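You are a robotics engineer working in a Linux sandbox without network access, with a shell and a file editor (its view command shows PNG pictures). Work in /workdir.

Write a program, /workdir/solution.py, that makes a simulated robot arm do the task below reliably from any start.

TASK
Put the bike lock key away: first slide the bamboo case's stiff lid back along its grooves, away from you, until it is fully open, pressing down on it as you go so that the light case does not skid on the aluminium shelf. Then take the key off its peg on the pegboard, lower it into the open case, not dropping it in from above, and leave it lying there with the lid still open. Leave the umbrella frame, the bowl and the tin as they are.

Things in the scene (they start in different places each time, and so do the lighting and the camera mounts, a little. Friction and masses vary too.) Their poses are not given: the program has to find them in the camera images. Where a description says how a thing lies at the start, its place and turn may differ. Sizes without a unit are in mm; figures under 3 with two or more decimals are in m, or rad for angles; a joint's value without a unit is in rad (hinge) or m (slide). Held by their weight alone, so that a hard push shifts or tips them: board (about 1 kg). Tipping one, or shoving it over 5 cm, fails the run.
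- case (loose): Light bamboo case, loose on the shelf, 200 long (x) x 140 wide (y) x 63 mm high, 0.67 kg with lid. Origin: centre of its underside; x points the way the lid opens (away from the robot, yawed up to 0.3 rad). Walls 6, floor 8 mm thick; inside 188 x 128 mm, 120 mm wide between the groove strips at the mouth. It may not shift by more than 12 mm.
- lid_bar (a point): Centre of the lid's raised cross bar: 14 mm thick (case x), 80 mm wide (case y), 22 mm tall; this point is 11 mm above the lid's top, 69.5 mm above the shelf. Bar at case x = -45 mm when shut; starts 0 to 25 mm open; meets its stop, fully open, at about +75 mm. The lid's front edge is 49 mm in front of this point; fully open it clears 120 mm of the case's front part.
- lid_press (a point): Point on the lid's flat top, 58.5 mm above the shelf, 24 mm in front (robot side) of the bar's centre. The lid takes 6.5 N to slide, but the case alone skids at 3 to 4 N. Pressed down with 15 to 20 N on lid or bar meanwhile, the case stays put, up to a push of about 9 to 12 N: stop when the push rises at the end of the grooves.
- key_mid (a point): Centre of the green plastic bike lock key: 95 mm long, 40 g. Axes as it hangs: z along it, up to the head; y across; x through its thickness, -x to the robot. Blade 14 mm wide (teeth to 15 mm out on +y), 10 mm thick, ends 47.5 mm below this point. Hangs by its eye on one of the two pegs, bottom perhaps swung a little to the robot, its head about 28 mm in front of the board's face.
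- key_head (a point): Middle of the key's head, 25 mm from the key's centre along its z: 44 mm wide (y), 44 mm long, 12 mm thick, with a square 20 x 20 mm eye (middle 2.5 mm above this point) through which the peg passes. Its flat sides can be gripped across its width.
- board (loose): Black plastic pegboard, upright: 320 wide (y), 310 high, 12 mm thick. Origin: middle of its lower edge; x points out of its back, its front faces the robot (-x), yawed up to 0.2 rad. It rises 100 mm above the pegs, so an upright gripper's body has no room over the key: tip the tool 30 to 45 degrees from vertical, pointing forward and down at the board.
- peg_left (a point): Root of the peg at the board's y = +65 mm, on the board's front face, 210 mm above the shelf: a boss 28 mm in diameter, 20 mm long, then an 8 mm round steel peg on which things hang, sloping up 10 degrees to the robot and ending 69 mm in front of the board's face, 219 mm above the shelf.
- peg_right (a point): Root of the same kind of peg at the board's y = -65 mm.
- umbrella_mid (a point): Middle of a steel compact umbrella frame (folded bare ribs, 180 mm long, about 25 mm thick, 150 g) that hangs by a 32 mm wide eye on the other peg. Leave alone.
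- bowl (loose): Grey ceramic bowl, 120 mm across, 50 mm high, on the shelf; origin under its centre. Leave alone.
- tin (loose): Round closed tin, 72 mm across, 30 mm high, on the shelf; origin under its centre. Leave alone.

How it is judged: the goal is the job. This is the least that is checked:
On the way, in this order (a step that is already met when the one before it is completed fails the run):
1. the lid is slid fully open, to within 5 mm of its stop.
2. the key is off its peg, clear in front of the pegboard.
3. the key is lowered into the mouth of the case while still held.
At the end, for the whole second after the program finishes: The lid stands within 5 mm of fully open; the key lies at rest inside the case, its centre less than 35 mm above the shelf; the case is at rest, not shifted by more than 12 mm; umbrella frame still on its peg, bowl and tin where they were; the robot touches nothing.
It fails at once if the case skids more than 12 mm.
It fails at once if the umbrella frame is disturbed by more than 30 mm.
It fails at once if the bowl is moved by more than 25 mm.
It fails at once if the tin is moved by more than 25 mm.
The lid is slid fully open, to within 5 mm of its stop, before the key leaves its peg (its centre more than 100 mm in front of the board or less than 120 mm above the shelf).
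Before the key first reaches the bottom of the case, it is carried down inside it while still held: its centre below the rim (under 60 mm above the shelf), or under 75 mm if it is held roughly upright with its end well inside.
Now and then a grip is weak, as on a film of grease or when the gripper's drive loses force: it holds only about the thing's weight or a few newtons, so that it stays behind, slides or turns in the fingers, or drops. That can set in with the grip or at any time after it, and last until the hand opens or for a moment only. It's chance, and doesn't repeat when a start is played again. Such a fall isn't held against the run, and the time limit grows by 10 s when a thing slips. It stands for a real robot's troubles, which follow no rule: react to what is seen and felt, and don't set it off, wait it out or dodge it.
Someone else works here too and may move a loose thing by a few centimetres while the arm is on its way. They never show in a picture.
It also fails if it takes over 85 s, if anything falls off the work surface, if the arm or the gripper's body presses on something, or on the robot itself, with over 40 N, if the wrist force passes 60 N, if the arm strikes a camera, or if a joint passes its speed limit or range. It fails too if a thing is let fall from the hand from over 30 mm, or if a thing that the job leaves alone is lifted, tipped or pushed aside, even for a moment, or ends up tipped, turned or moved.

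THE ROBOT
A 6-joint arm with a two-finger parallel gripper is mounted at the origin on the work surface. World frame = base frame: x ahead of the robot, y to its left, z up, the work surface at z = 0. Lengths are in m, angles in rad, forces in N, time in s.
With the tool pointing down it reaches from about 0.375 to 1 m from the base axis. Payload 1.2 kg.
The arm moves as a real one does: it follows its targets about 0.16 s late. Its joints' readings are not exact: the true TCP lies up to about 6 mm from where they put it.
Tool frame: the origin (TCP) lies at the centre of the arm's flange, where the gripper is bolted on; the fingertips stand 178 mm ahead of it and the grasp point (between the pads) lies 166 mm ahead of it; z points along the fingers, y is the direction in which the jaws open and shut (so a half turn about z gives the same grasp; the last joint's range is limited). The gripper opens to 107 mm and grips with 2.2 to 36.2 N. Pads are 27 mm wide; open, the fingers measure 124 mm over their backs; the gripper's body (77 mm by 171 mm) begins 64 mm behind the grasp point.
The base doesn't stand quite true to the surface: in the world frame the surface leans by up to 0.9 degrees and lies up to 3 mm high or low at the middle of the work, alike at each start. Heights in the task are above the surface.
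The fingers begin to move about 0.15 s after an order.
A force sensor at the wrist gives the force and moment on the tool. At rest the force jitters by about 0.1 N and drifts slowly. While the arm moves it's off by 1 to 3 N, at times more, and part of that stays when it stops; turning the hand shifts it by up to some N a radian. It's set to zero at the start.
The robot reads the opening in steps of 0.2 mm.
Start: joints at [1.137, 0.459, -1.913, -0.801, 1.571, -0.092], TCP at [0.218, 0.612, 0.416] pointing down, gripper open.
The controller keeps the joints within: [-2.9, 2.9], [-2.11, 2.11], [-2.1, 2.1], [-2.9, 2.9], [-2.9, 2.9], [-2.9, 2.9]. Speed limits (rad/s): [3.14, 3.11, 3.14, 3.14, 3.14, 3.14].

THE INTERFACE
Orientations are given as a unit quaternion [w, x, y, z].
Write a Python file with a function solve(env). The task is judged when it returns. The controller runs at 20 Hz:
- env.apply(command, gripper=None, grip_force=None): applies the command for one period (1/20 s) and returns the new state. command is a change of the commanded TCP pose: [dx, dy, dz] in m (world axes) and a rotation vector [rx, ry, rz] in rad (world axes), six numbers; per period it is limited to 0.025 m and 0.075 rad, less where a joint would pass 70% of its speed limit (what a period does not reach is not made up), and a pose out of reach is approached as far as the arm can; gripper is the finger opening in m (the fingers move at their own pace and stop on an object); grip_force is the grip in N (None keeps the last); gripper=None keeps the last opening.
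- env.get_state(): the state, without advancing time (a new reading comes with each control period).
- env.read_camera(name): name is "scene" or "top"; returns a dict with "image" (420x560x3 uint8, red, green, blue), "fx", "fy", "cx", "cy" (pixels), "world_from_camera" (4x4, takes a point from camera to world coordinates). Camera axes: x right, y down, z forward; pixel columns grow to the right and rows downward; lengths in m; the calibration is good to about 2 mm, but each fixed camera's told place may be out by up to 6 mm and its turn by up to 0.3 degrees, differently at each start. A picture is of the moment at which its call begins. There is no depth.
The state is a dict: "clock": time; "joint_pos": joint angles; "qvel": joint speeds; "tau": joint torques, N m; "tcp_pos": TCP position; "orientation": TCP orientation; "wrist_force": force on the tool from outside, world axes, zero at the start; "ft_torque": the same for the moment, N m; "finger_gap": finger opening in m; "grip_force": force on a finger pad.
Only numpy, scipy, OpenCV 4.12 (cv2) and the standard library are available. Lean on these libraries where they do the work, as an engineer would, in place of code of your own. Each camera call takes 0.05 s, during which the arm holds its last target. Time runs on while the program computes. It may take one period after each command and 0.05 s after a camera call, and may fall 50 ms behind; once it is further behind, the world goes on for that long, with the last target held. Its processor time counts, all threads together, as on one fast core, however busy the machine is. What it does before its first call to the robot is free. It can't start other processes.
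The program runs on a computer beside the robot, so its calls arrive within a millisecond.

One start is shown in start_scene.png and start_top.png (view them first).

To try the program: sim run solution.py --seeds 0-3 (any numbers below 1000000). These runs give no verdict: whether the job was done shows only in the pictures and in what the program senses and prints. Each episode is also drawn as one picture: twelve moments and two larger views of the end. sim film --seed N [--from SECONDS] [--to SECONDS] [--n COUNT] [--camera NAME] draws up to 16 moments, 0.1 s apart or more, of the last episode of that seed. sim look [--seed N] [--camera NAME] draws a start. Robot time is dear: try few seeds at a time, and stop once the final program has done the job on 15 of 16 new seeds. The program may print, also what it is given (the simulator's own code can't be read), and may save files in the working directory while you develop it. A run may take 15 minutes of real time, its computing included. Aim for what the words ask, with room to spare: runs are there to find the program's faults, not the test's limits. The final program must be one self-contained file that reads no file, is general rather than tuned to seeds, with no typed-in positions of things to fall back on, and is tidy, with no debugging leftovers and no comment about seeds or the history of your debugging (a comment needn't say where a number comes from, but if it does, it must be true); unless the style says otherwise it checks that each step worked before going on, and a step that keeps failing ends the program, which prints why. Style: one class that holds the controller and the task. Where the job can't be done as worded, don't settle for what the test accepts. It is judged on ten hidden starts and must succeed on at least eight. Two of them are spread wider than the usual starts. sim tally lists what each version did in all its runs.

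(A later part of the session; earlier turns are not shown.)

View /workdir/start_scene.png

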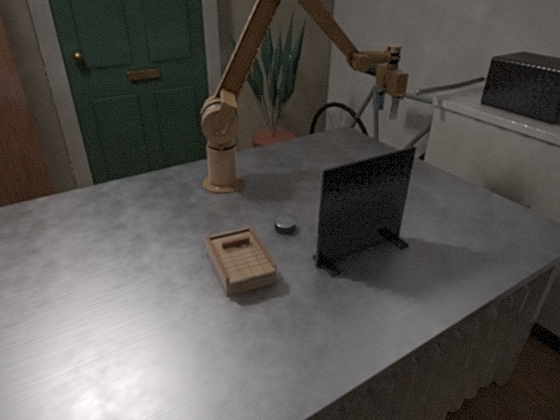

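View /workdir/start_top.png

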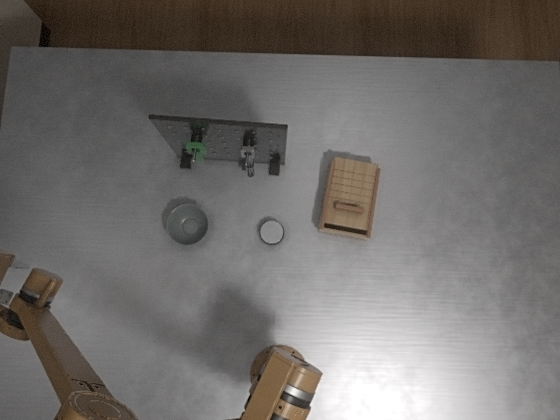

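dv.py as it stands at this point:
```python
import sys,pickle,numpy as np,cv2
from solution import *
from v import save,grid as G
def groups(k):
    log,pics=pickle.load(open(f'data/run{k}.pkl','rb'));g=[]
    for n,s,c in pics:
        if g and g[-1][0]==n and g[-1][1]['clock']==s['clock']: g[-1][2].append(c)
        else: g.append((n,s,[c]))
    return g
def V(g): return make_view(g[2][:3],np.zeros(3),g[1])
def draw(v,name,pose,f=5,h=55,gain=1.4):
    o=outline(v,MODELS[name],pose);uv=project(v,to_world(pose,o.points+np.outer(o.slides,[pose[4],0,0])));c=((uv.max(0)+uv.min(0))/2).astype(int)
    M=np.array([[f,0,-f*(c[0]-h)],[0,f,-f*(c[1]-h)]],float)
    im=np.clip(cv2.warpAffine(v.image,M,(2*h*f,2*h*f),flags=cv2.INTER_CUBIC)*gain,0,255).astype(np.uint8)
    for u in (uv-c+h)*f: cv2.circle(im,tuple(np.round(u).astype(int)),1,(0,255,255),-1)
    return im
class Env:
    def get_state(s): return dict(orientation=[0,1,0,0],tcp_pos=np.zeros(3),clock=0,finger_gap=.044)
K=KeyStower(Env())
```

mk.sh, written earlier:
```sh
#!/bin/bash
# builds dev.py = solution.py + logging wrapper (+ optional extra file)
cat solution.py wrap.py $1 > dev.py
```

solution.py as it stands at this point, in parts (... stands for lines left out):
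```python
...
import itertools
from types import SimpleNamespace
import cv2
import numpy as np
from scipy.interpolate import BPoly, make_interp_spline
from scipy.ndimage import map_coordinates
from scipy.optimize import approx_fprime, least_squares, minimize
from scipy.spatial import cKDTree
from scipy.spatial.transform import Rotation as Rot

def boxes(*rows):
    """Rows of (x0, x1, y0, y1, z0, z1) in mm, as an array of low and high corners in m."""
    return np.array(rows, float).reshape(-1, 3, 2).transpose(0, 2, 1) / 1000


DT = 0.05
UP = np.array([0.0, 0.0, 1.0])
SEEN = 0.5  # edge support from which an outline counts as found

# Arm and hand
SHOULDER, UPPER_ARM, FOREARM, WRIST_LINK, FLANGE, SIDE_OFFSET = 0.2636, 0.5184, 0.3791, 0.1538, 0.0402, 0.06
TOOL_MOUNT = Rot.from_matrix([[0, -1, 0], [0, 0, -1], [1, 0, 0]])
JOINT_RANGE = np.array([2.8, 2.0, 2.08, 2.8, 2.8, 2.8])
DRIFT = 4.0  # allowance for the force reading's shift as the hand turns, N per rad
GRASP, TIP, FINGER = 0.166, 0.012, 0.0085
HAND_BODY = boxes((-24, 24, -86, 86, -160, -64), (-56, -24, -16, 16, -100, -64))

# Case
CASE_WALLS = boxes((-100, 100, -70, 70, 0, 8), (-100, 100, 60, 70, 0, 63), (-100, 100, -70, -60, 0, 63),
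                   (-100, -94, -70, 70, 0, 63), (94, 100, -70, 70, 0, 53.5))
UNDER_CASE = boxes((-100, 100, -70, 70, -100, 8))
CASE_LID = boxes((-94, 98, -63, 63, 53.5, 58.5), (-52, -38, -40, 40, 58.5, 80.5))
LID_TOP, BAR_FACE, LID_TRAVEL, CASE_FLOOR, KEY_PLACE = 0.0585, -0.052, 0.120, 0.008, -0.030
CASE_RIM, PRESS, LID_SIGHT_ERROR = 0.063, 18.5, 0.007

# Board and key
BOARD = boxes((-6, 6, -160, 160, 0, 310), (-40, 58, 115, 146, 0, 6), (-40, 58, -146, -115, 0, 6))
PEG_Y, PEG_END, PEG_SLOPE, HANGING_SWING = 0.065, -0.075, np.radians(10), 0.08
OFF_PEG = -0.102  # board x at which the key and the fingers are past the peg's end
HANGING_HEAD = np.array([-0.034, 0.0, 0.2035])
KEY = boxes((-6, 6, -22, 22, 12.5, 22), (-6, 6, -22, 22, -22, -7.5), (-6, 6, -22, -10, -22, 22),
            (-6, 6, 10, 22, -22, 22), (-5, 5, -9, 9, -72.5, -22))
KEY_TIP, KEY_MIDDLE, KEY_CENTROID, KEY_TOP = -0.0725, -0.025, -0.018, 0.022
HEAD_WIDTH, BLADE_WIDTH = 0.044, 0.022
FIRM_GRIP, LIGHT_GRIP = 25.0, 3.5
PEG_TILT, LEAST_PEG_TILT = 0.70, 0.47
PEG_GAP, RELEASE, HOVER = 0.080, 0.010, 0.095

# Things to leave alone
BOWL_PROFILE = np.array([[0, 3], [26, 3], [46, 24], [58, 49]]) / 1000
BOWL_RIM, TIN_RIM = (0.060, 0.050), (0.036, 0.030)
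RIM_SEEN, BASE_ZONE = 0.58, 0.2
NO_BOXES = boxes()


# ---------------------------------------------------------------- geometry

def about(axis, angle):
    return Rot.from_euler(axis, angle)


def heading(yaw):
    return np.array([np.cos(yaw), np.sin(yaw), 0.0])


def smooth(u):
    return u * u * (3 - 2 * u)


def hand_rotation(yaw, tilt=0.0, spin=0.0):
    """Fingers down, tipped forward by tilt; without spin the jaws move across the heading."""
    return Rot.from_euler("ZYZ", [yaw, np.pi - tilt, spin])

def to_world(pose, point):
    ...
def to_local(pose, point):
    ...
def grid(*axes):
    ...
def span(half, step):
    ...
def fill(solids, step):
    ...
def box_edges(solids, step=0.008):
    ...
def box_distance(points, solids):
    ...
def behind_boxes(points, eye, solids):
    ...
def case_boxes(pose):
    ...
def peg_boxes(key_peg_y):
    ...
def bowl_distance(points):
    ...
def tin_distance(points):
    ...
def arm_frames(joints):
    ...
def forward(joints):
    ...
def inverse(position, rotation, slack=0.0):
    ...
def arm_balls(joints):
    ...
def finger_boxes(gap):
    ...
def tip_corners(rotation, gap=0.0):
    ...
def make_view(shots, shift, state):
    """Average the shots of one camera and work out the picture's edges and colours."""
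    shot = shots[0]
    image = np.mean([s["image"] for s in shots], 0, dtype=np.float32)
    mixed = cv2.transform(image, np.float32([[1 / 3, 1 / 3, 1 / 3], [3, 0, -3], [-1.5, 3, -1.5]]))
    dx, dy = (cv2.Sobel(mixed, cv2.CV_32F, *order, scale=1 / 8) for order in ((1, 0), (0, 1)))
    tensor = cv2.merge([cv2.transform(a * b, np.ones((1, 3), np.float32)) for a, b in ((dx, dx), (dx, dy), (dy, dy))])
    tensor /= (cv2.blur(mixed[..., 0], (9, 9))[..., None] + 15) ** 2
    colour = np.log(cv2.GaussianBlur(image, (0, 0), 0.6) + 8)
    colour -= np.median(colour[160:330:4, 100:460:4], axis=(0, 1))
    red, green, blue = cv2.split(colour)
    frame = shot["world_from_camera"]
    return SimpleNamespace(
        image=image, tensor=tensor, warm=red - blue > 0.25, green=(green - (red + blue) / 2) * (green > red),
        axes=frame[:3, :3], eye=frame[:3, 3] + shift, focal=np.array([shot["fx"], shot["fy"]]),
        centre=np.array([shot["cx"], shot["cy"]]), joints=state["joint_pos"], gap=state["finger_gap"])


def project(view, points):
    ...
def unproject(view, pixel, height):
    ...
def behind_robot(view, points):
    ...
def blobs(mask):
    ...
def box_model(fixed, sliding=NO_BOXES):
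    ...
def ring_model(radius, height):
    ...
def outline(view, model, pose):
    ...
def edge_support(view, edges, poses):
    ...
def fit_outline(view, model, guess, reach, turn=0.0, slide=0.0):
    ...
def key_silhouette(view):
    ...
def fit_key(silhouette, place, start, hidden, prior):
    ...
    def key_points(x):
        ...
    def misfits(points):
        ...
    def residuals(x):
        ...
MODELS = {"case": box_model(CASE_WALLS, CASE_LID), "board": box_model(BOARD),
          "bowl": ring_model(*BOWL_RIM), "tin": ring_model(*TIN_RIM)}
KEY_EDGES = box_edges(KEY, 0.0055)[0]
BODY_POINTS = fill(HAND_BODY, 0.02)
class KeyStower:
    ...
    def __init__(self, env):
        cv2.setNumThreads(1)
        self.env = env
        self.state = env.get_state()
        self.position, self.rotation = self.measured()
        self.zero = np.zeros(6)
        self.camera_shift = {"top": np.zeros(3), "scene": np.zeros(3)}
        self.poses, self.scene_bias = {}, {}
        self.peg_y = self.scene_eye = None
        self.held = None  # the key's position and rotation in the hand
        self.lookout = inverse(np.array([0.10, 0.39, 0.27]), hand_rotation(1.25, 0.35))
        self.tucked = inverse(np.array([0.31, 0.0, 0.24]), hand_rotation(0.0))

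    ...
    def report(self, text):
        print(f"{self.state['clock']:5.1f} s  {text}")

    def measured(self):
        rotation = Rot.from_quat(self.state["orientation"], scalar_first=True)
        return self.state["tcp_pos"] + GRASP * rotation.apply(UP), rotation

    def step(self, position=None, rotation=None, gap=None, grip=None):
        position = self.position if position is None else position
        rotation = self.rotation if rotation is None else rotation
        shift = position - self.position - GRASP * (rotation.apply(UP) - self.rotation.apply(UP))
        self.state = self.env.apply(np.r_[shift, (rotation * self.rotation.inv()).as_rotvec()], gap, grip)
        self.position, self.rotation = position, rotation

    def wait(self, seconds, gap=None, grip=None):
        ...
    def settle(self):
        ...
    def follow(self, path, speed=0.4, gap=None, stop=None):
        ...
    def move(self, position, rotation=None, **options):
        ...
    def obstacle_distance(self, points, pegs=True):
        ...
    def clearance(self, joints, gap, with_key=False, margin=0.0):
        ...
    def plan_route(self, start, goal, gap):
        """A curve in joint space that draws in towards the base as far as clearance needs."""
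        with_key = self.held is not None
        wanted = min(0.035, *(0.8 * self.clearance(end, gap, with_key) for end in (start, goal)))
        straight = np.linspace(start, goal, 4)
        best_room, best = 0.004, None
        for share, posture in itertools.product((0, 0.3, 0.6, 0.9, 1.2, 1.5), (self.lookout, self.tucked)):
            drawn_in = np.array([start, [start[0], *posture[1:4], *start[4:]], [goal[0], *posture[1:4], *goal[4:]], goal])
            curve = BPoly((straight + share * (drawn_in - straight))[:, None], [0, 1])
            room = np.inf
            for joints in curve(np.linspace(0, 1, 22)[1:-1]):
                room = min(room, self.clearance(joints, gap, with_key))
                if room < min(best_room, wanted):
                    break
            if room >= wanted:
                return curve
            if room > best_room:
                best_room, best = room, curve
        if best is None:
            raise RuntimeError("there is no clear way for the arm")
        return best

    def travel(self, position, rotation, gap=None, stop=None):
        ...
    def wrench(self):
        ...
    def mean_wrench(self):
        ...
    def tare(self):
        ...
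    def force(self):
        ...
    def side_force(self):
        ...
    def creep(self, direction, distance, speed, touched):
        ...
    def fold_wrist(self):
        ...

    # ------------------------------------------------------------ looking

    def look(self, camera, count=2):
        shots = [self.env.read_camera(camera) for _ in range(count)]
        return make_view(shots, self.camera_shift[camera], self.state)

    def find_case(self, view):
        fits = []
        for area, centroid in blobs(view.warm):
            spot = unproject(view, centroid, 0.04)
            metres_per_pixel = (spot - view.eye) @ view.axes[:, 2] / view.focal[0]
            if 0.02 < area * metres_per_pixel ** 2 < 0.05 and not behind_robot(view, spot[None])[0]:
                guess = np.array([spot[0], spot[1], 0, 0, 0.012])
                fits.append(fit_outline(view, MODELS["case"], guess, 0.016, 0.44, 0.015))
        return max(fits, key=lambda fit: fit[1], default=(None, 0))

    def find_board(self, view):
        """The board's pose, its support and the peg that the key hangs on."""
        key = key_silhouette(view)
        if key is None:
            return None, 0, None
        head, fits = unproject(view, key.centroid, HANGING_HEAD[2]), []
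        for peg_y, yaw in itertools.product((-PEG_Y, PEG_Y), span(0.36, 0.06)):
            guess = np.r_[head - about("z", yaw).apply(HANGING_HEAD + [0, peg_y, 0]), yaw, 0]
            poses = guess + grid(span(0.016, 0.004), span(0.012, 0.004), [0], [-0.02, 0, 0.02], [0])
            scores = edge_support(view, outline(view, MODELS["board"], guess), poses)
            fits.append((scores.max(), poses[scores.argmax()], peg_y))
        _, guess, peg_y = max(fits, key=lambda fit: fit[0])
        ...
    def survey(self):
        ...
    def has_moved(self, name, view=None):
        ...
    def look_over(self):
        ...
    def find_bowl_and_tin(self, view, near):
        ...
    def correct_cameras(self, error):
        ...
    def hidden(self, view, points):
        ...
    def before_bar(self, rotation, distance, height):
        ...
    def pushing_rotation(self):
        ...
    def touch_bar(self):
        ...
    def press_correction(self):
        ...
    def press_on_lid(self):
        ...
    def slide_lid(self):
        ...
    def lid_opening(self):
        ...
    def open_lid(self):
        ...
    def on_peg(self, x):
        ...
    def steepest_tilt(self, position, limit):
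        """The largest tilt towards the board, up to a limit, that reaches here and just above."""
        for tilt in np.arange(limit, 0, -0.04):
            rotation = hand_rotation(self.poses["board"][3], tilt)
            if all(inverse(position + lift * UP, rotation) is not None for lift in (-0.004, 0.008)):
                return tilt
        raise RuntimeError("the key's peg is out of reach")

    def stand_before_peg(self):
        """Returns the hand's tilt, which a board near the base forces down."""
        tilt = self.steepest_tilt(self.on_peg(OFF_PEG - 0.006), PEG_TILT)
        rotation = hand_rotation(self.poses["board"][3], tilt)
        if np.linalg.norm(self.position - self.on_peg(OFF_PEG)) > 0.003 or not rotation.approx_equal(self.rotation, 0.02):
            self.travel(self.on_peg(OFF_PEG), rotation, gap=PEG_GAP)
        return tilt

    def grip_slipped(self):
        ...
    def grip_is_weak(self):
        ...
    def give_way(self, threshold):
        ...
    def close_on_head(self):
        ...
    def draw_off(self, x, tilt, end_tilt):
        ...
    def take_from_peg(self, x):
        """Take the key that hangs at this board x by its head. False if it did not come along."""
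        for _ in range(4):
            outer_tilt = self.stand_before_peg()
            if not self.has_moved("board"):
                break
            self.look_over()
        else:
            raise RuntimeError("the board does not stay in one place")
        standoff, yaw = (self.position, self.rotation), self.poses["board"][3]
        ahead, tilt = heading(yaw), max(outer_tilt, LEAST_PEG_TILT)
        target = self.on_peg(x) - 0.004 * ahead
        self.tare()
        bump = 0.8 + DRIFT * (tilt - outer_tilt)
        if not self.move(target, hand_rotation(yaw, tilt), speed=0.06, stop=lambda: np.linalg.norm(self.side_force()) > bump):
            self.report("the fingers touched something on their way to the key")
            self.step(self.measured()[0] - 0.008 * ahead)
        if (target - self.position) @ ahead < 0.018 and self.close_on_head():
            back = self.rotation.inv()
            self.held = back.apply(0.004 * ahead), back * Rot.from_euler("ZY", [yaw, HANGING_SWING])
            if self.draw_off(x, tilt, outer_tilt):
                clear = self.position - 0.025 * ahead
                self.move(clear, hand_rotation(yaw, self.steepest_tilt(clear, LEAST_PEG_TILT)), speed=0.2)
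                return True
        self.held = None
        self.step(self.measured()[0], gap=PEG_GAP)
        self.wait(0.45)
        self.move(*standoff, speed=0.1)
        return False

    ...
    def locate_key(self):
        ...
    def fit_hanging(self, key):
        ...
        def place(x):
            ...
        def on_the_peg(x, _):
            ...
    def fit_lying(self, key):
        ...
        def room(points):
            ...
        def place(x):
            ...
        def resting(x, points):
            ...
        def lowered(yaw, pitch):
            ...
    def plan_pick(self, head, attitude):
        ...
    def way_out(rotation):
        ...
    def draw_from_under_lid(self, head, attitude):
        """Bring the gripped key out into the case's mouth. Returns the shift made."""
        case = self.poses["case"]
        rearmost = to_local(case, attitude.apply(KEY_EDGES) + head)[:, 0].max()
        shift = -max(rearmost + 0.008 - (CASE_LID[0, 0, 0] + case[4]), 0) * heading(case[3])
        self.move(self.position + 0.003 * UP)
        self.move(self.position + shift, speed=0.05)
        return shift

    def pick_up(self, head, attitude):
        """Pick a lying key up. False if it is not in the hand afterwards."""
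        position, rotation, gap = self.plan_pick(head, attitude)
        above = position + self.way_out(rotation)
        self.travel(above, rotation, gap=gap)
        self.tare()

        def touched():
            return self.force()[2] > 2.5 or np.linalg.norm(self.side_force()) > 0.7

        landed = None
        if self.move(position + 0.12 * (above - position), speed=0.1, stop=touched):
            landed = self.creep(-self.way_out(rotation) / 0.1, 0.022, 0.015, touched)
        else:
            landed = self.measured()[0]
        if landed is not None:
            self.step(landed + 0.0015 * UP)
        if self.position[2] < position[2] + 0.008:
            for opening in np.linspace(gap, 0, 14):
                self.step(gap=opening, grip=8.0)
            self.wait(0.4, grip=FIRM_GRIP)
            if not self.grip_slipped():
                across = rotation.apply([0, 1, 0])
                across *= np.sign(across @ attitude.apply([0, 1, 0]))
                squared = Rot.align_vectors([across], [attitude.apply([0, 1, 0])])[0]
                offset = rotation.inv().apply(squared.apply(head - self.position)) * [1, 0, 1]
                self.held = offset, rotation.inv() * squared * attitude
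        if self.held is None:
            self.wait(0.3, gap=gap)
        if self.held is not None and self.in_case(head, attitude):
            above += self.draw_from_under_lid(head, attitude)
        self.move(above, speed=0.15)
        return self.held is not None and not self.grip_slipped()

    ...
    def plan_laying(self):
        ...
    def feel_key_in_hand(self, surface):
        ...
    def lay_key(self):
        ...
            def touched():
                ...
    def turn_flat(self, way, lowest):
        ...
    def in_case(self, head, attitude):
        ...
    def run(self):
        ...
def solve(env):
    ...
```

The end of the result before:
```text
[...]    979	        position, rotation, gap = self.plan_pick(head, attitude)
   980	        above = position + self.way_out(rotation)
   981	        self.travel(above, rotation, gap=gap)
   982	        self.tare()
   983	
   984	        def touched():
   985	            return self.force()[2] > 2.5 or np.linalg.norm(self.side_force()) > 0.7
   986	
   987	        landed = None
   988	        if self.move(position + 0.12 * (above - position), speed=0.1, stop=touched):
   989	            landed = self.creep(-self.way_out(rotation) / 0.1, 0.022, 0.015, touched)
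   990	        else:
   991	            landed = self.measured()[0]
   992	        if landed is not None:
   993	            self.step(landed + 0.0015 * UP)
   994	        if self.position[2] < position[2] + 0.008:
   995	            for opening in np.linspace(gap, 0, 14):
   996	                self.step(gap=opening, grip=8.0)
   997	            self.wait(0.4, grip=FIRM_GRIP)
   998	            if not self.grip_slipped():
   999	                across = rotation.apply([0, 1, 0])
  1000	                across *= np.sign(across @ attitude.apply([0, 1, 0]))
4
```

```bash
cd /workdir; python3 - <<'E'
exec(open('ed.py').read())
between("DT = 0.05\n","# ---------------------------------------------------------------- geometry",'''DT = 0.05
UP = np.array([0.0, 0.0, 1.0])
NO_BOXES = boxes()

# Arm and hand
SHOULDER, UPPER_ARM, FOREARM, WRIST_LINK, FLANGE, SIDE_OFFSET = 0.2636, 0.5184, 0.3791, 0.1538, 0.0402, 0.06
TOOL_MOUNT = Rot.from_matrix([[0, -1, 0], [0, 0, -1], [1, 0, 0]])
JOINT_RANGE = np.array([2.8, 2.0, 2.08, 2.8, 2.8, 2.8])  # a little inside the controller's limits
GRASP, TIP, FINGER = 0.166, 0.012, 0.0085  # flange to grasp point, on to the tips, a finger's thickness
HAND_BODY = boxes((-24, 24, -86, 86, -160, -64), (-56, -24, -16, 16, -100, -64))
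DRIFT = 4.0  # allowance for the force reading's shift as the hand turns, N per rad

# Case, in its own frame with the lid shut
CASE_WALLS = boxes((-100, 100, -70, 70, 0, 8), (-100, 100, 60, 70, 0, 63), (-100, 100, -70, -60, 0, 63),
                   (-100, -94, -70, 70, 0, 63), (94, 100, -70, 70, 0, 53.5))
CASE_LID = boxes((-94, 98, -63, 63, 53.5, 58.5), (-52, -38, -40, 40, 58.5, 80.5))
UNDER_CASE = boxes((-100, 100, -70, 70, -100, 8))  # keeps a fitted key from sinking through the floor
CASE_FLOOR, LID_TOP, CASE_RIM = 0.008, 0.0585, 0.063
LID_FRONT, BAR_FACE, LID_TRAVEL = -0.094, -0.052, 0.120

# Board, in its own frame
BOARD = boxes((-6, 6, -160, 160, 0, 310), (-40, 58, 115, 146, 0, 6), (-40, 58, -146, -115, 0, 6))
PEG_Y, PEG_END, PEG_SLOPE = 0.065, -0.075, np.radians(10)
HANGING_HEAD, HANGING_SWING = np.array([-0.034, 0.0, 0.2035]), 0.08
OFF_PEG = -0.102  # x at which the key and the fingers are past the peg's end

# Key, in its own frame
KEY = boxes((-6, 6, -22, 22, 12.5, 22), (-6, 6, -22, 22, -22, -7.5), (-6, 6, -22, -10, -22, 22),
            (-6, 6, 10, 22, -22, 22), (-5, 5, -9, 9, -72.5, -22))
KEY_TIP, KEY_MIDDLE, KEY_CENTROID, KEY_TOP = -0.0725, -0.025, -0.018, 0.022
HEAD_WIDTH, BLADE_WIDTH = 0.044, 0.022

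# Things to leave alone, as (radius, height)
BOWL_PROFILE = np.array([[0, 3], [26, 3], [46, 24], [58, 49]]) / 1000
BOWL_RIM, TIN_RIM = (0.060, 0.050), (0.036, 0.030)

# Seeing
SEEN, RIM_SEEN = 0.5, 0.58  # edge support from which an outline or a round rim counts as found
BASE_ZONE = 0.2  # round things nearer the origin than this belong to the robot
LID_SIGHT_ERROR = 0.007  # how far the cameras may misjudge a lid that was felt at its stop

# Handling
PRESS = 18.5  # on the lid while it slides, N
FIRM_GRIP, LIGHT_GRIP = 25.0, 3.5  # the light grip lets the key turn between the pads
PEG_TILT, LEAST_PEG_TILT = 0.70, 0.47  # of the hand, from vertical
PEG_GAP, RELEASE = 0.080, 0.010  # the opening at the peg, and how far it widens to let go
KEY_PLACE = -0.030  # case x at which the key's middle is laid
HOVER = 0.095  # height from which the key is lowered


''')
rep("CASE_LID[0, 0, 0]","LID_FRONT")
rep('''            drawn_in = np.array([start, [start[0], *posture[1:4], *start[4:]], [goal[0], *posture[1:4], *goal[4:]], goal])
''','''            drawn_in = np.array([start, start, goal, goal])
            drawn_in[1:3, 1:4] = posture[1:4]
''')
rep('''        if np.linalg.norm(self.position - self.on_peg(OFF_PEG)) > 0.003 or not rotation.approx_equal(self.rotation, 0.02):
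            self.travel(self.on_peg(OFF_PEG), rotation, gap=PEG_GAP)
''','''        if np.linalg.norm(self.position - position) > 0.003 or not rotation.approx_equal(self.rotation, 0.02):
            self.travel(position, rotation, gap=PEG_GAP)
''')
rep('''        """Returns the hand's tilt, which a board near the base forces down."""''','''        """Wait, open, off the peg's end. Returns the hand's tilt, which is less at a near board."""''')
rep('''        rotation = hand_rotation(self.poses["board"][3], tilt)
        if np.linalg''','''        position, rotation = self.on_peg(OFF_PEG), hand_rotation(self.poses["board"][3], tilt)
        if np.linalg''')
rep('''hand_rotation(yaw, tilt), speed=0.06, stop=''','''hand_rotation(yaw, tilt), speed=0.06,
                         stop=''')
rep('''        landed = None
        if self.move(position + 0.12''','''        if self.move(position + 0.12''')
rep('''        image=image, tensor=tensor''','''        tensor=tensor''')
rep('''        self.lookout = inverse(''','''        # Two postures of the arm itself: out of both cameras' way, and drawn in to the base.
        self.lookout = inverse(''')
rep('''    def step(self, position=None, rotation=None, gap=None, grip=None):
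''','''    def step(self, position=None, rotation=None, gap=None, grip=None):
        """One control period towards a new target for the hand."""
''')
done()
E
awk 'length>120 {print FNR": "$0}' solution.py; sed -n '555,760p' solution.py; sed -n '1010,$p' solution.py
```

```bash
cd /workdir; cat > t8.py <<'E'
from dv import *
o=[]
for k in (19,20,22,24,26,27,35,40):
    g=groups(k);a=np.mean([c['image'] for c in g[0][2]],0);b=[x for x in g if x[0]=='top' and len(x[2])>=3][-1];b=np.mean([c['image'] for c in b[2]],0)
    o.append(cv2.resize(np.clip(128+2*(b-a),0,255)[60:290,70:450],None,fx=1.3,fy=1.3))
save('z.png',G(o,4))
E
python3 t8.py
```

View /workdir/z.png

```text
1041:             plans.append((1.2 * flat.magnitude() + max(0.6 * tilt, -1.5 * tilt) + 0.5 * abs(turn), rotation, way, lowest))
            metres_per_pixel = (spot - view.eye) @ view.axes[:, 2] / view.focal[0]
            if 0.02 < area * metres_per_pixel ** 2 < 0.05 and not behind_robot(view, spot[None])[0]:
                guess = np.array([spot[0], spot[1], 0, 0, 0.012])
                fits.append(fit_outline(view, MODELS["case"], guess, 0.016, 0.44, 0.015))
        return max(fits, key=lambda fit: fit[1], default=(None, 0))

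    def find_board(self, view):
        """The board's pose, its support and the peg that the key hangs on."""
        key = key_silhouette(view)
        if key is None:
            return None, 0, None
        head, fits = unproject(view, key.centroid, HANGING_HEAD[2]), []
        for peg_y, yaw in itertools.product((-PEG_Y, PEG_Y), span(0.36, 0.06)):
            guess = np.r_[head - about("z", yaw).apply(HANGING_HEAD + [0, peg_y, 0]), yaw, 0]
            poses = guess + grid(span(0.016, 0.004), span(0.012, 0.004), [0], [-0.02, 0, 0.02], [0])
            scores = edge_support(view, outline(view, MODELS["board"], guess), poses)
            fits.append((scores.max(), poses[scores.argmax()], peg_y))
        _, guess, peg_y = max(fits, key=lambda fit: fit[0])
        return *fit_outline(view, MODELS["board"], guess, 0.008), peg_y

    def survey(self):
        """Find the case and the board from above, and tie the scene camera to that view."""
        for _ in range(3):
            top, scene = self.look("top", 3), self.look("scene", 3)
            case, case_support = self.find_case(top)
            board, board_support, self.peg_y = self.find_board(top)
            if min(case_support, board_support) > SEEN:
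                break
        else:
            raise RuntimeError("the case, or the board with the key on it, is not to be seen")
        self.poses = {"case": case, "board": board}
        beside, _ = fit_outline(scene, MODELS["case"], case, 0.028, 0, 0.005)
        self.camera_shift["scene"] += (case - beside)[:3]
        scene.eye += (case - beside)[:3]
        self.scene_eye = scene.eye
        for name, pose in self.poses.items():
            self.scene_bias[name] = fit_outline(scene, MODELS[name], pose, 0.012, 0.04)[0] - pose
        self.report(f"case at {case.round(3)}, board at {board.round(3)}")

    def has_moved(self, name, view=None):
        """Check a thing's place with the scene camera, and follow it if it has been moved."""
        view = view or self.look("scene")
        expected = self.poses[name] + self.scene_bias[name]
        pose, support = fit_outline(view, MODELS[name], expected, 0.004)
        wider, wider_support = fit_outline(view, MODELS[name], expected, 0.06, 0.08)
        if wider_support > support + 0.04:
            pose, support = fit_outline(view, MODELS[name], wider, 0.012, 0.24)
        change = pose - expected
        if support < SEEN or (np.linalg.norm(change[:2]) < 0.010 and abs(change[3]) < 0.06):
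            return False
        self.poses[name] = self.poses[name] + change
        self.report(f"the {name} has been moved by {1000 * np.linalg.norm(change[:2]):.0f} mm")
        return True

    def look_over(self):
        """Take the arm out of the way and measure the board again. Returns the view from above."""
        self.travel(*forward(self.lookout), gap=PEG_GAP)
        top, scene = self.look("top", 3), self.look("scene")
        for name in ("case", "board"):
            self.has_moved(name, scene)
        board, support = fit_outline(top, MODELS["board"], self.poses["board"], 0.016, 0.08)
        if support > SEEN:
            self.poses["board"] = board
            self.scene_bias["board"] = fit_outline(scene, MODELS["board"], board, 0.012, 0.04)[0] - board
        return top

    def find_bowl_and_tin(self, view, near):
        """Look for their rims on the free shelf around a place."""
        things = {"bowl": BOWL_RIM, "tin": TIN_RIM}
        for name in things:
            self.poses.pop(name, None)
        centre = np.r_[near, 0, 0]
        places = centre + grid(span(0.24, 0.003), span(0.24, 0.003), [0], [0], [0])
        for name, (radius, height) in things.items():
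            edges = outline(view, MODELS[name], centre)
            scores = edge_support(view, edges, places)
            best = np.argsort(-scores)[:300]
            rims = places[best, :3] + height * UP
            free = (self.obstacle_distance(rims) > radius - 0.008) & (np.linalg.norm(rims, axis=1) > BASE_ZONE)
            if free.any() and scores[best[free][0]] > RIM_SEEN:
                self.poses[name] = places[best[free][0]]

    def correct_cameras(self, error):
        """Shift everything seen by the error felt along the case and in height.

        Across the case, where nothing was felt, the two cameras get an equal say.
        """
        case = self.poses["case"]
        left = heading(case[3] + np.pi / 2)
        across_sight = np.cross(UP, case[:3] - self.scene_eye)
        directions = np.array([left, across_sight / np.linalg.norm(across_sight)])
        offsets = [direction @ (self.camera_shift[camera] + error)
                   for direction, camera in zip(directions, ("top", "scene"))]
        gains = directions @ left
        error = error - left * (gains @ offsets) / (gains @ gains)
        for shift in self.camera_shift.values():
            shift += error
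        for pose in self.poses.values():
            pose[:3] += error

    def hidden(self, view, points):
        """Which points the robot, the case or the board hides from a camera."""
        case, board = self.poses["case"], self.poses["board"]
        return (behind_robot(view, points)
                | behind_boxes(to_local(case, points), to_local(case, view.eye), case_boxes(case))
                | behind_boxes(to_local(board, points), to_local(board, view.eye), BOARD))

    # ------------------------------------------------------------ the lid

    def before_bar(self, rotation, distance, height):
        """Place of the shut hand, its tips that far from the bar and that high above the lid."""
        case = self.poses["case"]
        corners = tip_corners(about("z", -case[3]) * rotation)
        return to_world(case, [BAR_FACE + case[4] - corners[:, 0].max() - distance, 0,
                               LID_TOP - corners[:, 2].min() + height])

    def pushing_rotation(self):
        """The most upright hand that can follow the bar all the way."""
        for tilt in (0, 0.15, 0.3, 0.45, 0.6):
            rotation = hand_rotation(self.poses["case"][3], tilt, np.pi / 2)
            ends = itertools.product((0.025, self.poses["case"][4] - LID_TRAVEL - 0.025), (0, 0.06))
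            if all(inverse(self.before_bar(rotation, *end), rotation) is not None for end in ends):
                return rotation
        raise RuntimeError("the lid is out of reach")

    def touch_bar(self):
        """Come down in front of the bar and feel for it. Returns the place of the touch."""
        setback = 0.014
        for _ in range(6):
            rotation = self.pushing_rotation()
            self.travel(self.before_bar(rotation, setback, 0.055), rotation, gap=0.0)
            if self.has_moved("case"):
                continue
            self.tare()
            ahead = heading(self.poses["case"][3])
            if self.move(self.before_bar(rotation, setback, 0.011), speed=0.05, stop=lambda: self.force()[2] > 3):
                self.wait(0.2)
                self.tare()
                touch = self.creep(ahead, setback + 0.018, 0.008, lambda: self.side_force() @ ahead < -0.35)
                if touch is not None:
                    self.step(touch - 0.0015 * ahead)
                    self.wait(0.15)
                    if not self.has_moved("case"):
                        return touch
            else:
                setback += 0.01
            self.move(self.position + 0.04 * UP)
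        raise RuntimeError("the lid's bar could not be felt")

    def press_correction(self):
        return UP * np.clip(0.00003 * (self.force()[2] - PRESS), -0.0004, 0.0004)

    def press_on_lid(self):
        """Land on the lid just in front of the bar and build up the pressure."""
        touch = self.touch_bar()
        landing = self.creep(-UP, 0.03, 0.012, lambda: self.force()[2] > 2.5)
        if landing is None:
            raise RuntimeError("the lid is not where it was seen")
        ahead = heading(self.poses["case"][3])
        expected = self.before_bar(self.rotation, 0, 0)
        self.correct_cameras(ahead * ((touch - expected) @ ahead) + UP * (landing - expected)[2])
        self.step(landing - 0.001 * UP)
        for count in range(60):
            self.step(self.position + self.press_correction())
            if count > 5 and abs(self.force()[2] - PRESS) < 1.5:
                return
        raise RuntimeError("could not press on the lid")

    def slide_lid(self):
        """Push the bar, pressing down all the while. True if the push rose where the stop should be."""
        self.press_on_lid()
        start, case = self.measured()[0], self.poses["case"]
        ahead, left = heading(case[3]), heading(case[3] + np.pi / 2)
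        length, pushes = LID_TRAVEL - case[4], []
        for count in range(400):
            slid = (self.measured()[0] - start) @ ahead
            push = -self.side_force() @ ahead / self.rotation.apply(UP)[2] ** 2
            near_end = slid > length - 0.015
            stopped = (len(pushes) > 5 and push - np.median(pushes[-12:]) > (1.2 if near_end else 2.5)
                       or -self.force() @ ahead > (9.5 if near_end and len(pushes) <= 5 else 12))
            if stopped or slid > length + 0.008:
                break
            if slid > 0.003:
                pushes.append(push)
            speed = min(0.035, 0.002 * (count + 1), max(0.008, 1.5 * (length - slid - 0.010)))
            give = left * np.clip(0.00008 * self.force() @ left, -0.0002, 0.0002)
            self.step(self.position + ahead * speed * DT + give + self.press_correction())
        self.step(self.position + ahead * ((self.measured()[0] - self.position) @ ahead))
        self.wait(0.15)
        self.move(self.measured()[0] + 0.004 * UP - 0.001 * ahead, speed=0.04)
        self.move(self.position + 0.06 * UP - 0.005 * ahead, speed=0.25)
        if stopped and near_end:
            case[:3] += (slid - length) * ahead
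            case[4] = LID_TRAVEL
            return True
        case[4] += slid
        return False

    def lid_opening(self):
        """How far the lid stands open, seen with the arm out of the cameras' way."""
        self.has_moved("case")
        openings = []
        for camera, bias in (("top", 0), ("scene", self.scene_bias["case"])):
            guess = self.poses["case"] + bias
            pose, support = fit_outline(self.look(camera), MODELS["case"], guess, 0.008, 0, 0.015)
            if support > SEEN:
            self.wait(0.4, grip=FIRM_GRIP)
            if not self.grip_slipped():
                across = rotation.apply([0, 1, 0])
                across *= np.sign(across @ attitude.apply([0, 1, 0]))
                squared = Rot.align_vectors([across], [attitude.apply([0, 1, 0])])[0]
                offset = rotation.inv().apply(squared.apply(head - self.position)) * [1, 0, 1]
                self.held = offset, rotation.inv() * squared * attitude
        if self.held is None:
            self.wait(0.3, gap=gap)
        if self.held is not None and self.in_case(head, attitude):
            above += self.draw_from_under_lid(head, attitude)
        self.move(above, speed=0.15)
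        return self.held is not None and not self.grip_slipped()

    # ------------------------------------------------------------ laying the key down

    def plan_laying(self):
        """Choose the hand's rotation, and its way from the key's first contact to lying flat."""
        case, gap = self.poses["case"], self.state["finger_gap"] + RELEASE
        floor = to_world(case, [KEY_PLACE, 0, CASE_FLOOR])
        plans = []
        for turn, tilt in itertools.product((0, 0.5, -0.5, 1.0, -1.0, 1.57, -1.57, 2.3, -2.3),
                                            (0, 0.25, -0.25, 0.45, -0.45)):
            rotation, ahead = hand_rotation(case[3] + turn, tilt), heading(case[3] + turn)
            head, axis = rotation.apply(self.held[0]), (rotation * self.held[1]).apply(UP)
            flat = Rot.align_vectors([ahead if axis @ ahead > -0.3 else -ahead], [axis])[0]
            low_end = head + axis * (KEY_TIP if axis[2] > 0 else KEY_TOP)
            pivot = floor + flat.apply(low_end - head - KEY_MIDDLE * axis) + 0.004 * UP
            way = pivot - Rot.from_rotvec(np.outer(np.linspace(0, 1, 12), flat.as_rotvec())).apply(low_end)
            lowest = floor[2] - tip_corners(rotation)[:, 2].min() + 0.002
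            way[:, 2] = np.maximum(way[:, 2], lowest)
            plans.append((1.2 * flat.magnitude() + max(0.6 * tilt, -1.5 * tilt) + 0.5 * abs(turn), rotation, way, lowest))
        for _, rotation, way, lowest in sorted(plans, key=lambda plan: plan[0]):
            checked = way[[-1, 6, 0, 0, -1]] + np.outer([0.012, 0.012, 0.012, HOVER, HOVER], UP)
            if all(self.clearance(inverse(position, rotation), gap) > 0.007 for position in checked):
                return rotation, way, lowest
        raise RuntimeError("there is no room to lay the key in the case")

    def feel_key_in_hand(self, surface):
        """Press the key's end on a surface at this height and find it from the force and moment.

        A key too loose to press with hangs straight down.
        """
        self.wait(0.3)
        if self.force()[2] < 4:
            self.creep(-UP, 0.005, 0.003, lambda: self.force()[2] > 4)
        wrench = self.mean_wrench() - self.zero
        flange, jaws = self.state["tcp_pos"], self.rotation.apply([0, 1, 0])
        ahead = np.cross(jaws, UP)
        end = (surface + 0.003 - self.measured()[0][2]) * UP
        if wrench[2] > 2:
            reach = ((surface + 0.003 - flange[2]) * wrench[:3] @ ahead - wrench[3:] @ jaws) / wrench[2]
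            end += (reach + (flange - self.measured()[0]) @ ahead) * ahead
        axis = -end / np.linalg.norm(end)
        back = self.rotation.inv()
        self.held = back.apply(end - KEY_TIP * axis), back * Rot.align_vectors([axis, jaws], [UP, [0, 1, 0]])[0]

    def lay_key(self):
        """Carry the key down to the case's floor and lay it flat. False if it was lost on the way."""
        for _ in range(5):
            rotation, way, lowest = self.plan_laying()
            if not self.travel(way[0] + HOVER * UP, rotation, stop=self.grip_slipped):
                return False
            if self.has_moved("case"):
                continue
            self.tare()
            pushes = [0.0, 0.0]

            def touched():
                pushes.append(self.force()[2])
                return np.mean(pushes[-3:]) > 1.8 or np.linalg.norm(self.side_force()) > 0.6 or self.grip_slipped()

            if self.move(way[0] + 0.010 * UP, speed=0.07, stop=touched):
                self.creep(-UP, self.position[2] - lowest - 0.003, 0.018, touched)
            landing = self.measured()[0]
            early = landing[2] - way[0, 2]
            self.step(landing)
            if early < 0.009 and not self.grip_slipped():
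                self.turn_flat(way, lowest)
                return True
            if not self.grip_slipped():
                self.report("the key has shifted in the fingers")
                self.feel_key_in_hand(self.poses["case"][2] + (CASE_FLOOR if early < 0.042 else CASE_RIM))
            self.move(way[0] + HOVER * UP, speed=0.2)
            if self.grip_slipped():
                return False
        raise RuntimeError("the key will not go into the case")

    def turn_flat(self, way, lowest):
        """With a light grip, swing the hand down about the key's resting end, and let go."""
        self.wait(0.25, grip=LIGHT_GRIP)
        shares = np.linspace(0, 1, len(way))
        way = way + np.outer(1 - shares, self.position - way[0]) + np.outer(shares ** 2, (lowest - way[-1, 2]) * UP)
        way[:, 2] = np.clip(way[:, 2], min(lowest, way[0, 2]), way[0, 2])
        arc = make_interp_spline(shares, way, k=1)
        width = self.state["finger_gap"]
        if not self.follow(lambda u: (arc(u), self.rotation), speed=0.04,
                           stop=lambda: np.linalg.norm(self.force()) > 6 or self.state["finger_gap"] < width - 0.0015):
            self.step(self.measured()[0] + 0.001 * UP, gap=width + RELEASE)
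        self.wait(0.2)
        self.wait(0.5, gap=width + RELEASE)
        self.held = None
        self.move(self.position + 0.02 * UP, speed=0.06)
        self.move(self.position + (HOVER - 0.01) * UP, speed=0.25)

    def in_case(self, head, attitude):
        x, y, z = to_local(self.poses["case"], head + KEY_MIDDLE * attitude.apply(UP))
        return abs(x) < 0.094 and abs(y) < 0.064 and z < 0.033

    # ------------------------------------------------------------ the task

    def run(self):
        self.fold_wrist()
        self.survey()
        self.open_lid()
        peg_x, lying = HANGING_HEAD[0], None
        for _ in range(4):
            holding = self.pick_up(*lying) if lying else self.take_from_peg(peg_x)
            laid = holding and self.lay_key()
            if not laid:
                self.report("the key is not in the hand")
            self.held = None
            peg_x, lying = self.locate_key()
            if laid and lying and self.in_case(*lying):
                if self.lid_opening() < LID_TRAVEL - LID_SIGHT_ERROR:
                    raise RuntimeError("the key is in the case, but the lid is no longer fully open")
                self.report("the key lies in the open case")
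                return
        raise RuntimeError("the key keeps getting away")


def solve(env):
    try:
        KeyStower(env).run()
    except RuntimeError as reason:
        print(f"Stopped: {reason}")
```

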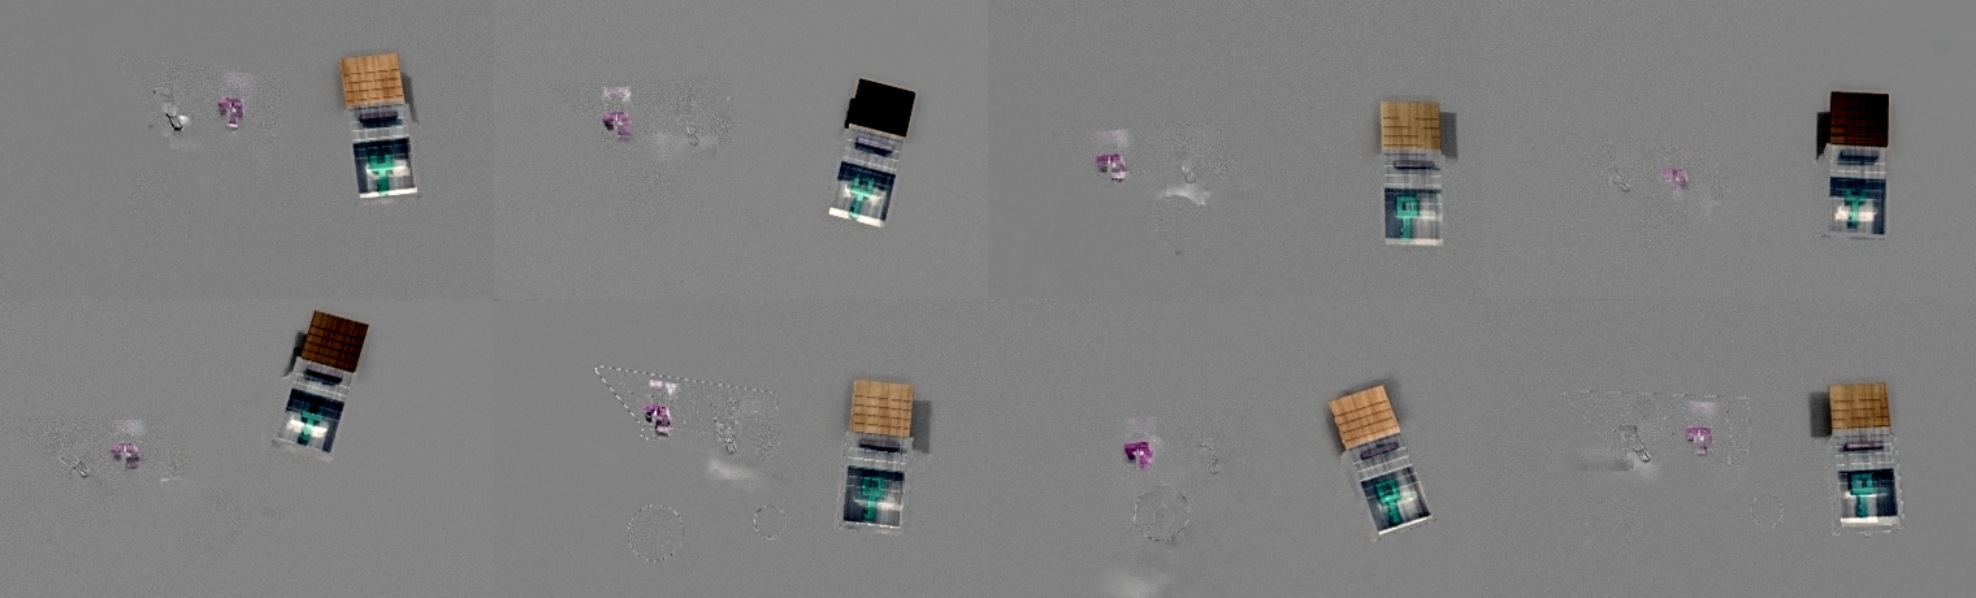

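```bash
cd /workdir; python3 - <<'E'
exec(open('ed.py').read())
rep('''            plans.append((1.2 * flat.magnitude() + max(0.6 * tilt, -1.5 * tilt) + 0.5 * abs(turn), rotation, way, lowest))
''','''            awkward = 1.2 * flat.magnitude() + max(0.6 * tilt, -1.5 * tilt) + 0.5 * abs(turn)
            plans.append((awkward, rotation, way, lowest))
''')
rep('''            stopped = (len(pushes) > 5 and push - np.median(pushes[-12:]) > (1.2 if near_end else 2.5)
                       or -self.force() @ ahead > (9.5 if near_end and len(pushes) <= 5 else 12))
''','''            sliding = len(pushes) > 5
            risen = sliding and push - np.median(pushes[-12:]) > (1.2 if near_end else 2.5)
            stopped = risen or -self.force() @ ahead > (9.5 if near_end and not sliding else 12)
''')
rep('''        if self.held is not None and self.in_case(head, attitude):''','''        elif self.in_case(head, attitude):''')
rep('''        self.step(self.position + ahead * ((self.measured()[0] - self.position) @ ahead))
''','''        # Take the push off before the pressure, or the case would skid.
        self.step(self.position + ahead * ((self.measured()[0] - self.position) @ ahead))
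''')
done()
E
grep -n -i -e dbg -e seed solution.py; sim run solution.py --seeds 100-107 | grep -v -e printed -e drawn
```

```text
seed 100: ran (48.92 s, 2.02 s of it while the program computed)
  peaks (forces smoothed over 0.04 s; joint_speed as a share of its limit): {'wrist_N': 22.9, 'joint_speed': 0.37}
      5.0 s  case at [ 0.461 -0.202  0.    -0.279  0.026], board at [0.603 0.221 0.    0.066 0.   ]
     25.0 s  the lid is open to its stop
     29.6 s  the grip is weak: gripping again
     46.4 s  the key lies in the open case
seed 101: ran (48.58 s, 2.17 s of it while the program computed)
  peaks (forces smoothed over 0.04 s; joint_speed as a share of its limit): {'wrist_N': 23.03, 'joint_speed': 0.37}
      5.0 s  case at [ 0.479 -0.293  0.     0.045  0.006], board at [0.592 0.276 0.    0.183 0.   ]
     25.2 s  the lid is open to its stop
     46.0 s  the key lies in the open case
seed 102: ran (7.05 s, 0.4 s of it while the program computed)
  peaks (forces smoothed over 0.04 s; joint_speed as a share of its limit): {'wrist_N': 0.4, 'joint_speed': 0.37}
      5.0 s  case at [-0.033 -0.008  0.    -0.425  0.001], board at [0.628 0.266 0.    0.197 0.   ]
    Stopped: the lid is out of reach
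seed 103: ran (47.88 s, 1.93 s of it while the program computed)
  peaks (forces smoothed over 0.04 s; joint_speed as a share of its limit): {'wrist_N': 23.27, 'joint_speed': 0.42}
      5.0 s  case at [ 0.437 -0.185  0.     0.211  0.018], board at [0.487 0.115 0.    0.072 0.   ]
     25.4 s  the lid is open to its stop
     45.4 s  the key lies in the open case
seed 104: ran (48.33 s, 2.02 s of it while the program computed)
  peaks (forces smoothed over 0.04 s; joint_speed as a share of its limit): {'wrist_N': 23.41, 'joint_speed': 0.37}
      5.0 s  case at [ 0.453 -0.246  0.    -0.218  0.01 ], board at [0.585 0.3   0.    0.056 0.   ]
     25.9 s  the lid is open to its stop
     45.7 s  the key lies in the open case
seed 105: ran (47.7 s, 2.0 s of it while the program computed)
  peaks (forces smoothed over 0.04 s; joint_speed as a share of its limit): {'wrist_N': 22.71, 'joint_speed': 0.37}
      5.0 s  case at [ 0.598 -0.126  0.     0.     0.01 ], board at [0.573 0.302 0.    0.036 0.   ]
     25.0 s  the lid is open to its stop
     45.1 s  the key lies in the open case
seed 106: ran (47.59 s, 1.79 s of it while the program computed)
  peaks (forces smoothed over 0.04 s; joint_speed as a share of its limit): {'wrist_N': 23.42, 'joint_speed': 0.37}
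      5.0 s  case at [ 0.552 -0.144  0.    -0.018  0.025], board at [ 0.574  0.309  0.    -0.079  0.   ]
     24.8 s  the lid is open to its stop
     45.0 s  the key lies in the open case
seed 107: ran (50.83 s, 1.97 s of it while the program computed)
  peaks (forces smoothed over 0.04 s; joint_speed as a share of its limit): {'wrist_N': 22.68, 'joint_speed': 0.37}
      5.0 s  case at [ 0.539 -0.302  0.     0.143  0.009], board at [ 0.533  0.24   0.    -0.132  0.   ]
     26.8 s  the lid is open to its stop
     48.4 s  the key lies in the open case
8 run
```

```bash
cd /workdir; ./mk.sh; sim run dev.py --seeds 102 | grep log; python3 -c "
from dv import *
import glob
k=len(glob.glob('data/run*'))-1
g=groups(k);v=V(g[0]);print([b for b in blobs(v.warm) if b[0]>300])
im=np.mean([c['image'] for c in g[0][2]],0);c=np.log(im+8);c-=np.median(c[160:330:4,100:460:4],axis=(0,1))
save('z.png',np.hstack([im,np.dstack([v.warm*255]*3),np.dstack([(c[...,0]-c[...,2])*400]*3)]))"
```

View /workdir/z.png

```text
    log 43
[(np.int32(10384), array([304.42266949,  48.31481125])), (np.int32(2051), array([360.05265724, 221.14529498])), (np.int32(6889), array([ 55.34417187, 364.27260851])), (np.int32(3546), array([283.88747885, 386.5572476 ]))]
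```

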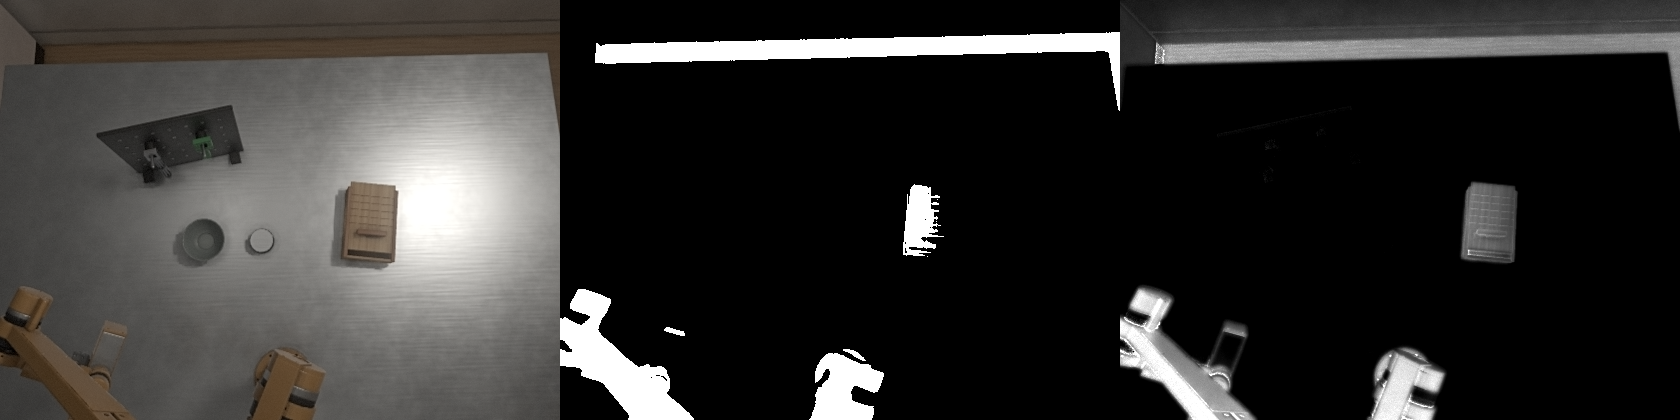

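```bash
cd /workdir; python3 - <<'E'
exec(open('ed.py').read())
rep("warm=red - blue > 0.25,","warmth=red - blue,")
between("    def find_case","    def find_board",'''    def find_case(self, view):
        """The case's pose and support. Glare pales the wood, so fainter patches are tried in turn."""
        best = None, 0
        for level in (0.14, 0.22, 0.08, 0.3, 0.04):
            for area, centroid in blobs(view.warmth > level):
                spot = unproject(view, centroid, 0.04)
                metres_per_pixel = (spot - view.eye) @ view.axes[:, 2] / view.focal[0]
                if (0.022 < area * metres_per_pixel ** 2 < 0.05 and np.linalg.norm(spot) > BASE_ZONE
                        and not behind_robot(view, spot[None])[0]):
                    guess = np.array([spot[0], spot[1], 0, 0, 0.012])
                    fit = fit_outline(view, MODELS["case"], guess, 0.02, 0.48, 0.015)
                    best = max(best, fit, key=lambda found: found[1])
            if best[1] > PLAINLY_SEEN:
                break
        return best

''')
rep("SEEN, RIM_SEEN = 0.5, 0.58  # edge support from which an outline or a round rim counts as found","SEEN, RIM_SEEN = 0.5, 0.58  # edge support from which an outline or a round rim counts as found\nPLAINLY_SEEN = 0.7  # support at which a search need go no further")
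rep("# round things nearer the origin than this belong to the robot","# whatever is seen nearer the origin than this belongs to the robot")
done()
E
cat > t9.py <<'E'
from dv import *
from multiprocessing import Pool
import time
np.set_printoptions(precision=3,suppress=True,linewidth=200)
def one(k):
    g=groups(k);v=V(g[0]);t=time.time();p,s=K.find_case(v);t=time.time()-t
    u=project(v,to_world(p,np.vstack([grid(span(.08,.01),span(.05,.01),[.06])]))).astype(int)
    w=v.warmth[u[:,1],u[:,0]]
    ok=[sum(1 for a,c in blobs(v.warmth>l) if 3100<a<7000 and np.linalg.norm(unproject(v,c,.04)[:2]-p[:2])<.02) for l in (.04,.08,.14,.22,.3)]
    return f"{k} {p} {s:.2f} {t:.2f}s warm p10 {np.percentile(w,10):.2f} {ok}"
with Pool(4) as P:
    for s in P.map(one,list(range(1,28))+[38,42,43]):print(s)
E
python3 t9.py
```

```text
1 [ 0.457 -0.152  0.    -0.281  0.018] 0.81 0.71s warm p10 0.32 [1, 1, 1, 1, 1]
2 [ 0.408 -0.314  0.     0.051  0.005] 0.83 0.53s warm p10 0.32 [1, 1, 1, 1, 1]
3 [ 0.592 -0.261  0.    -0.248  0.013] 0.81 0.66s warm p10 0.30 [1, 1, 1, 1, 1]
4 [ 0.452 -0.208  0.    -0.241  0.013] 0.83 0.57s warm p10 0.34 [1, 1, 1, 1, 1]
5 [ 0.46  -0.257  0.     0.27   0.007] 0.82 0.75s warm p10 0.32 [1, 1, 1, 1, 1]
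6 [ 0.51  -0.271  0.    -0.063  0.022] 0.78 0.55s warm p10 0.28 [1, 1, 1, 1, 1]
7 [ 0.485 -0.263  0.     0.169  0.018] 0.82 0.64s warm p10 0.33 [1, 1, 1, 1, 1]
8 [ 0.545 -0.251  0.    -0.139  0.004] 0.79 0.57s warm p10 0.34 [1, 1, 1, 1, 1]
9 [ 0.484 -0.126  0.    -0.155  0.001] 0.83 0.54s warm p10 0.35 [1, 1, 1, 1, 1]
10 [ 0.487 -0.119  0.     0.164  0.019] 0.80 0.54s warm p10 0.32 [1, 1, 1, 1, 1]
11 [ 0.494 -0.296  0.    -0.222  0.012] 0.80 0.54s warm p10 0.36 [1, 1, 1, 1, 1]
12 [ 0.548 -0.282  0.    -0.268 -0.   ] 0.82 0.56s warm p10 0.32 [1, 1, 1, 1, 1]
13 [ 0.465 -0.226  0.    -0.191  0.011] 0.84 0.54s warm p10 0.34 [1, 1, 1, 1, 1]
14 [ 0.496 -0.213  0.    -0.149  0.001] 0.78 0.56s warm p10 0.35 [1, 1, 1, 1, 1]
15 [ 0.548 -0.282  0.    -0.268 -0.   ] 0.82 0.63s warm p10 0.32 [1, 1, 1, 1, 1]
16 [ 0.465 -0.226  0.    -0.191  0.011] 0.84 0.57s warm p10 0.34 [1, 1, 1, 1, 1]
17 [ 0.485 -0.141  0.     0.23   0.018] 0.84 0.59s warm p10 0.30 [1, 1, 1, 1, 1]
18 [ 0.498 -0.275  0.    -0.254  0.015] 0.79 0.53s warm p10 0.29 [1, 1, 1, 1, 1]
19 [ 0.54  -0.205  0.     0.086  0.012] 0.82 0.54s warm p10 0.34 [1, 1, 1, 1, 1]
20 [ 0.472 -0.199  0.    -0.239  0.019] 0.84 0.55s warm p10 0.34 [1, 1, 1, 1, 1]
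21 [ 0.437 -0.248  0.     0.018  0.011] 0.76 0.55s warm p10 0.24 [1, 1, 1, 1, 0]
22 [ 0.447 -0.279  0.     0.011  0.014] 0.81 0.54s warm p10 0.35 [1, 1, 1, 1, 1]
23 [ 0.447 -0.144  0.    -0.112  0.026] 0.82 0.59s warm p10 0.32 [1, 1, 1, 1, 1]
24 [ 0.432 -0.205  0.    -0.069  0.002] 0.79 0.62s warm p10 0.26 [1, 1, 1, 1, 0]
25 [ 0.505 -0.338  0.     0.124  0.018] 0.79 0.48s warm p10 0.31 [1, 1, 1, 1, 1]
26 [ 0.66  -0.052  0.    -0.297 -0.007] 0.80 0.46s warm p10 0.32 [1, 1, 1, 1, 0]
27 [ 0.477 -0.193  0.    -0.152  0.004] 0.79 0.53s warm p10 0.32 [1, 1, 1, 1, 1]
38 [ 0.488 -0.223  0.     0.052  0.021] 0.82 0.54s warm p10 0.32 [1, 1, 1, 1, 1]
42 [ 0.667 -0.209  0.    -0.007  0.013] 0.82 0.54s warm p10 0.32 [1, 1, 1, 1, 1]
43 [ 0.417 -0.246  0.    -0.115  0.019] 0.81 0.55s warm p10 0.20 [1, 1, 1, 0, 0]
```

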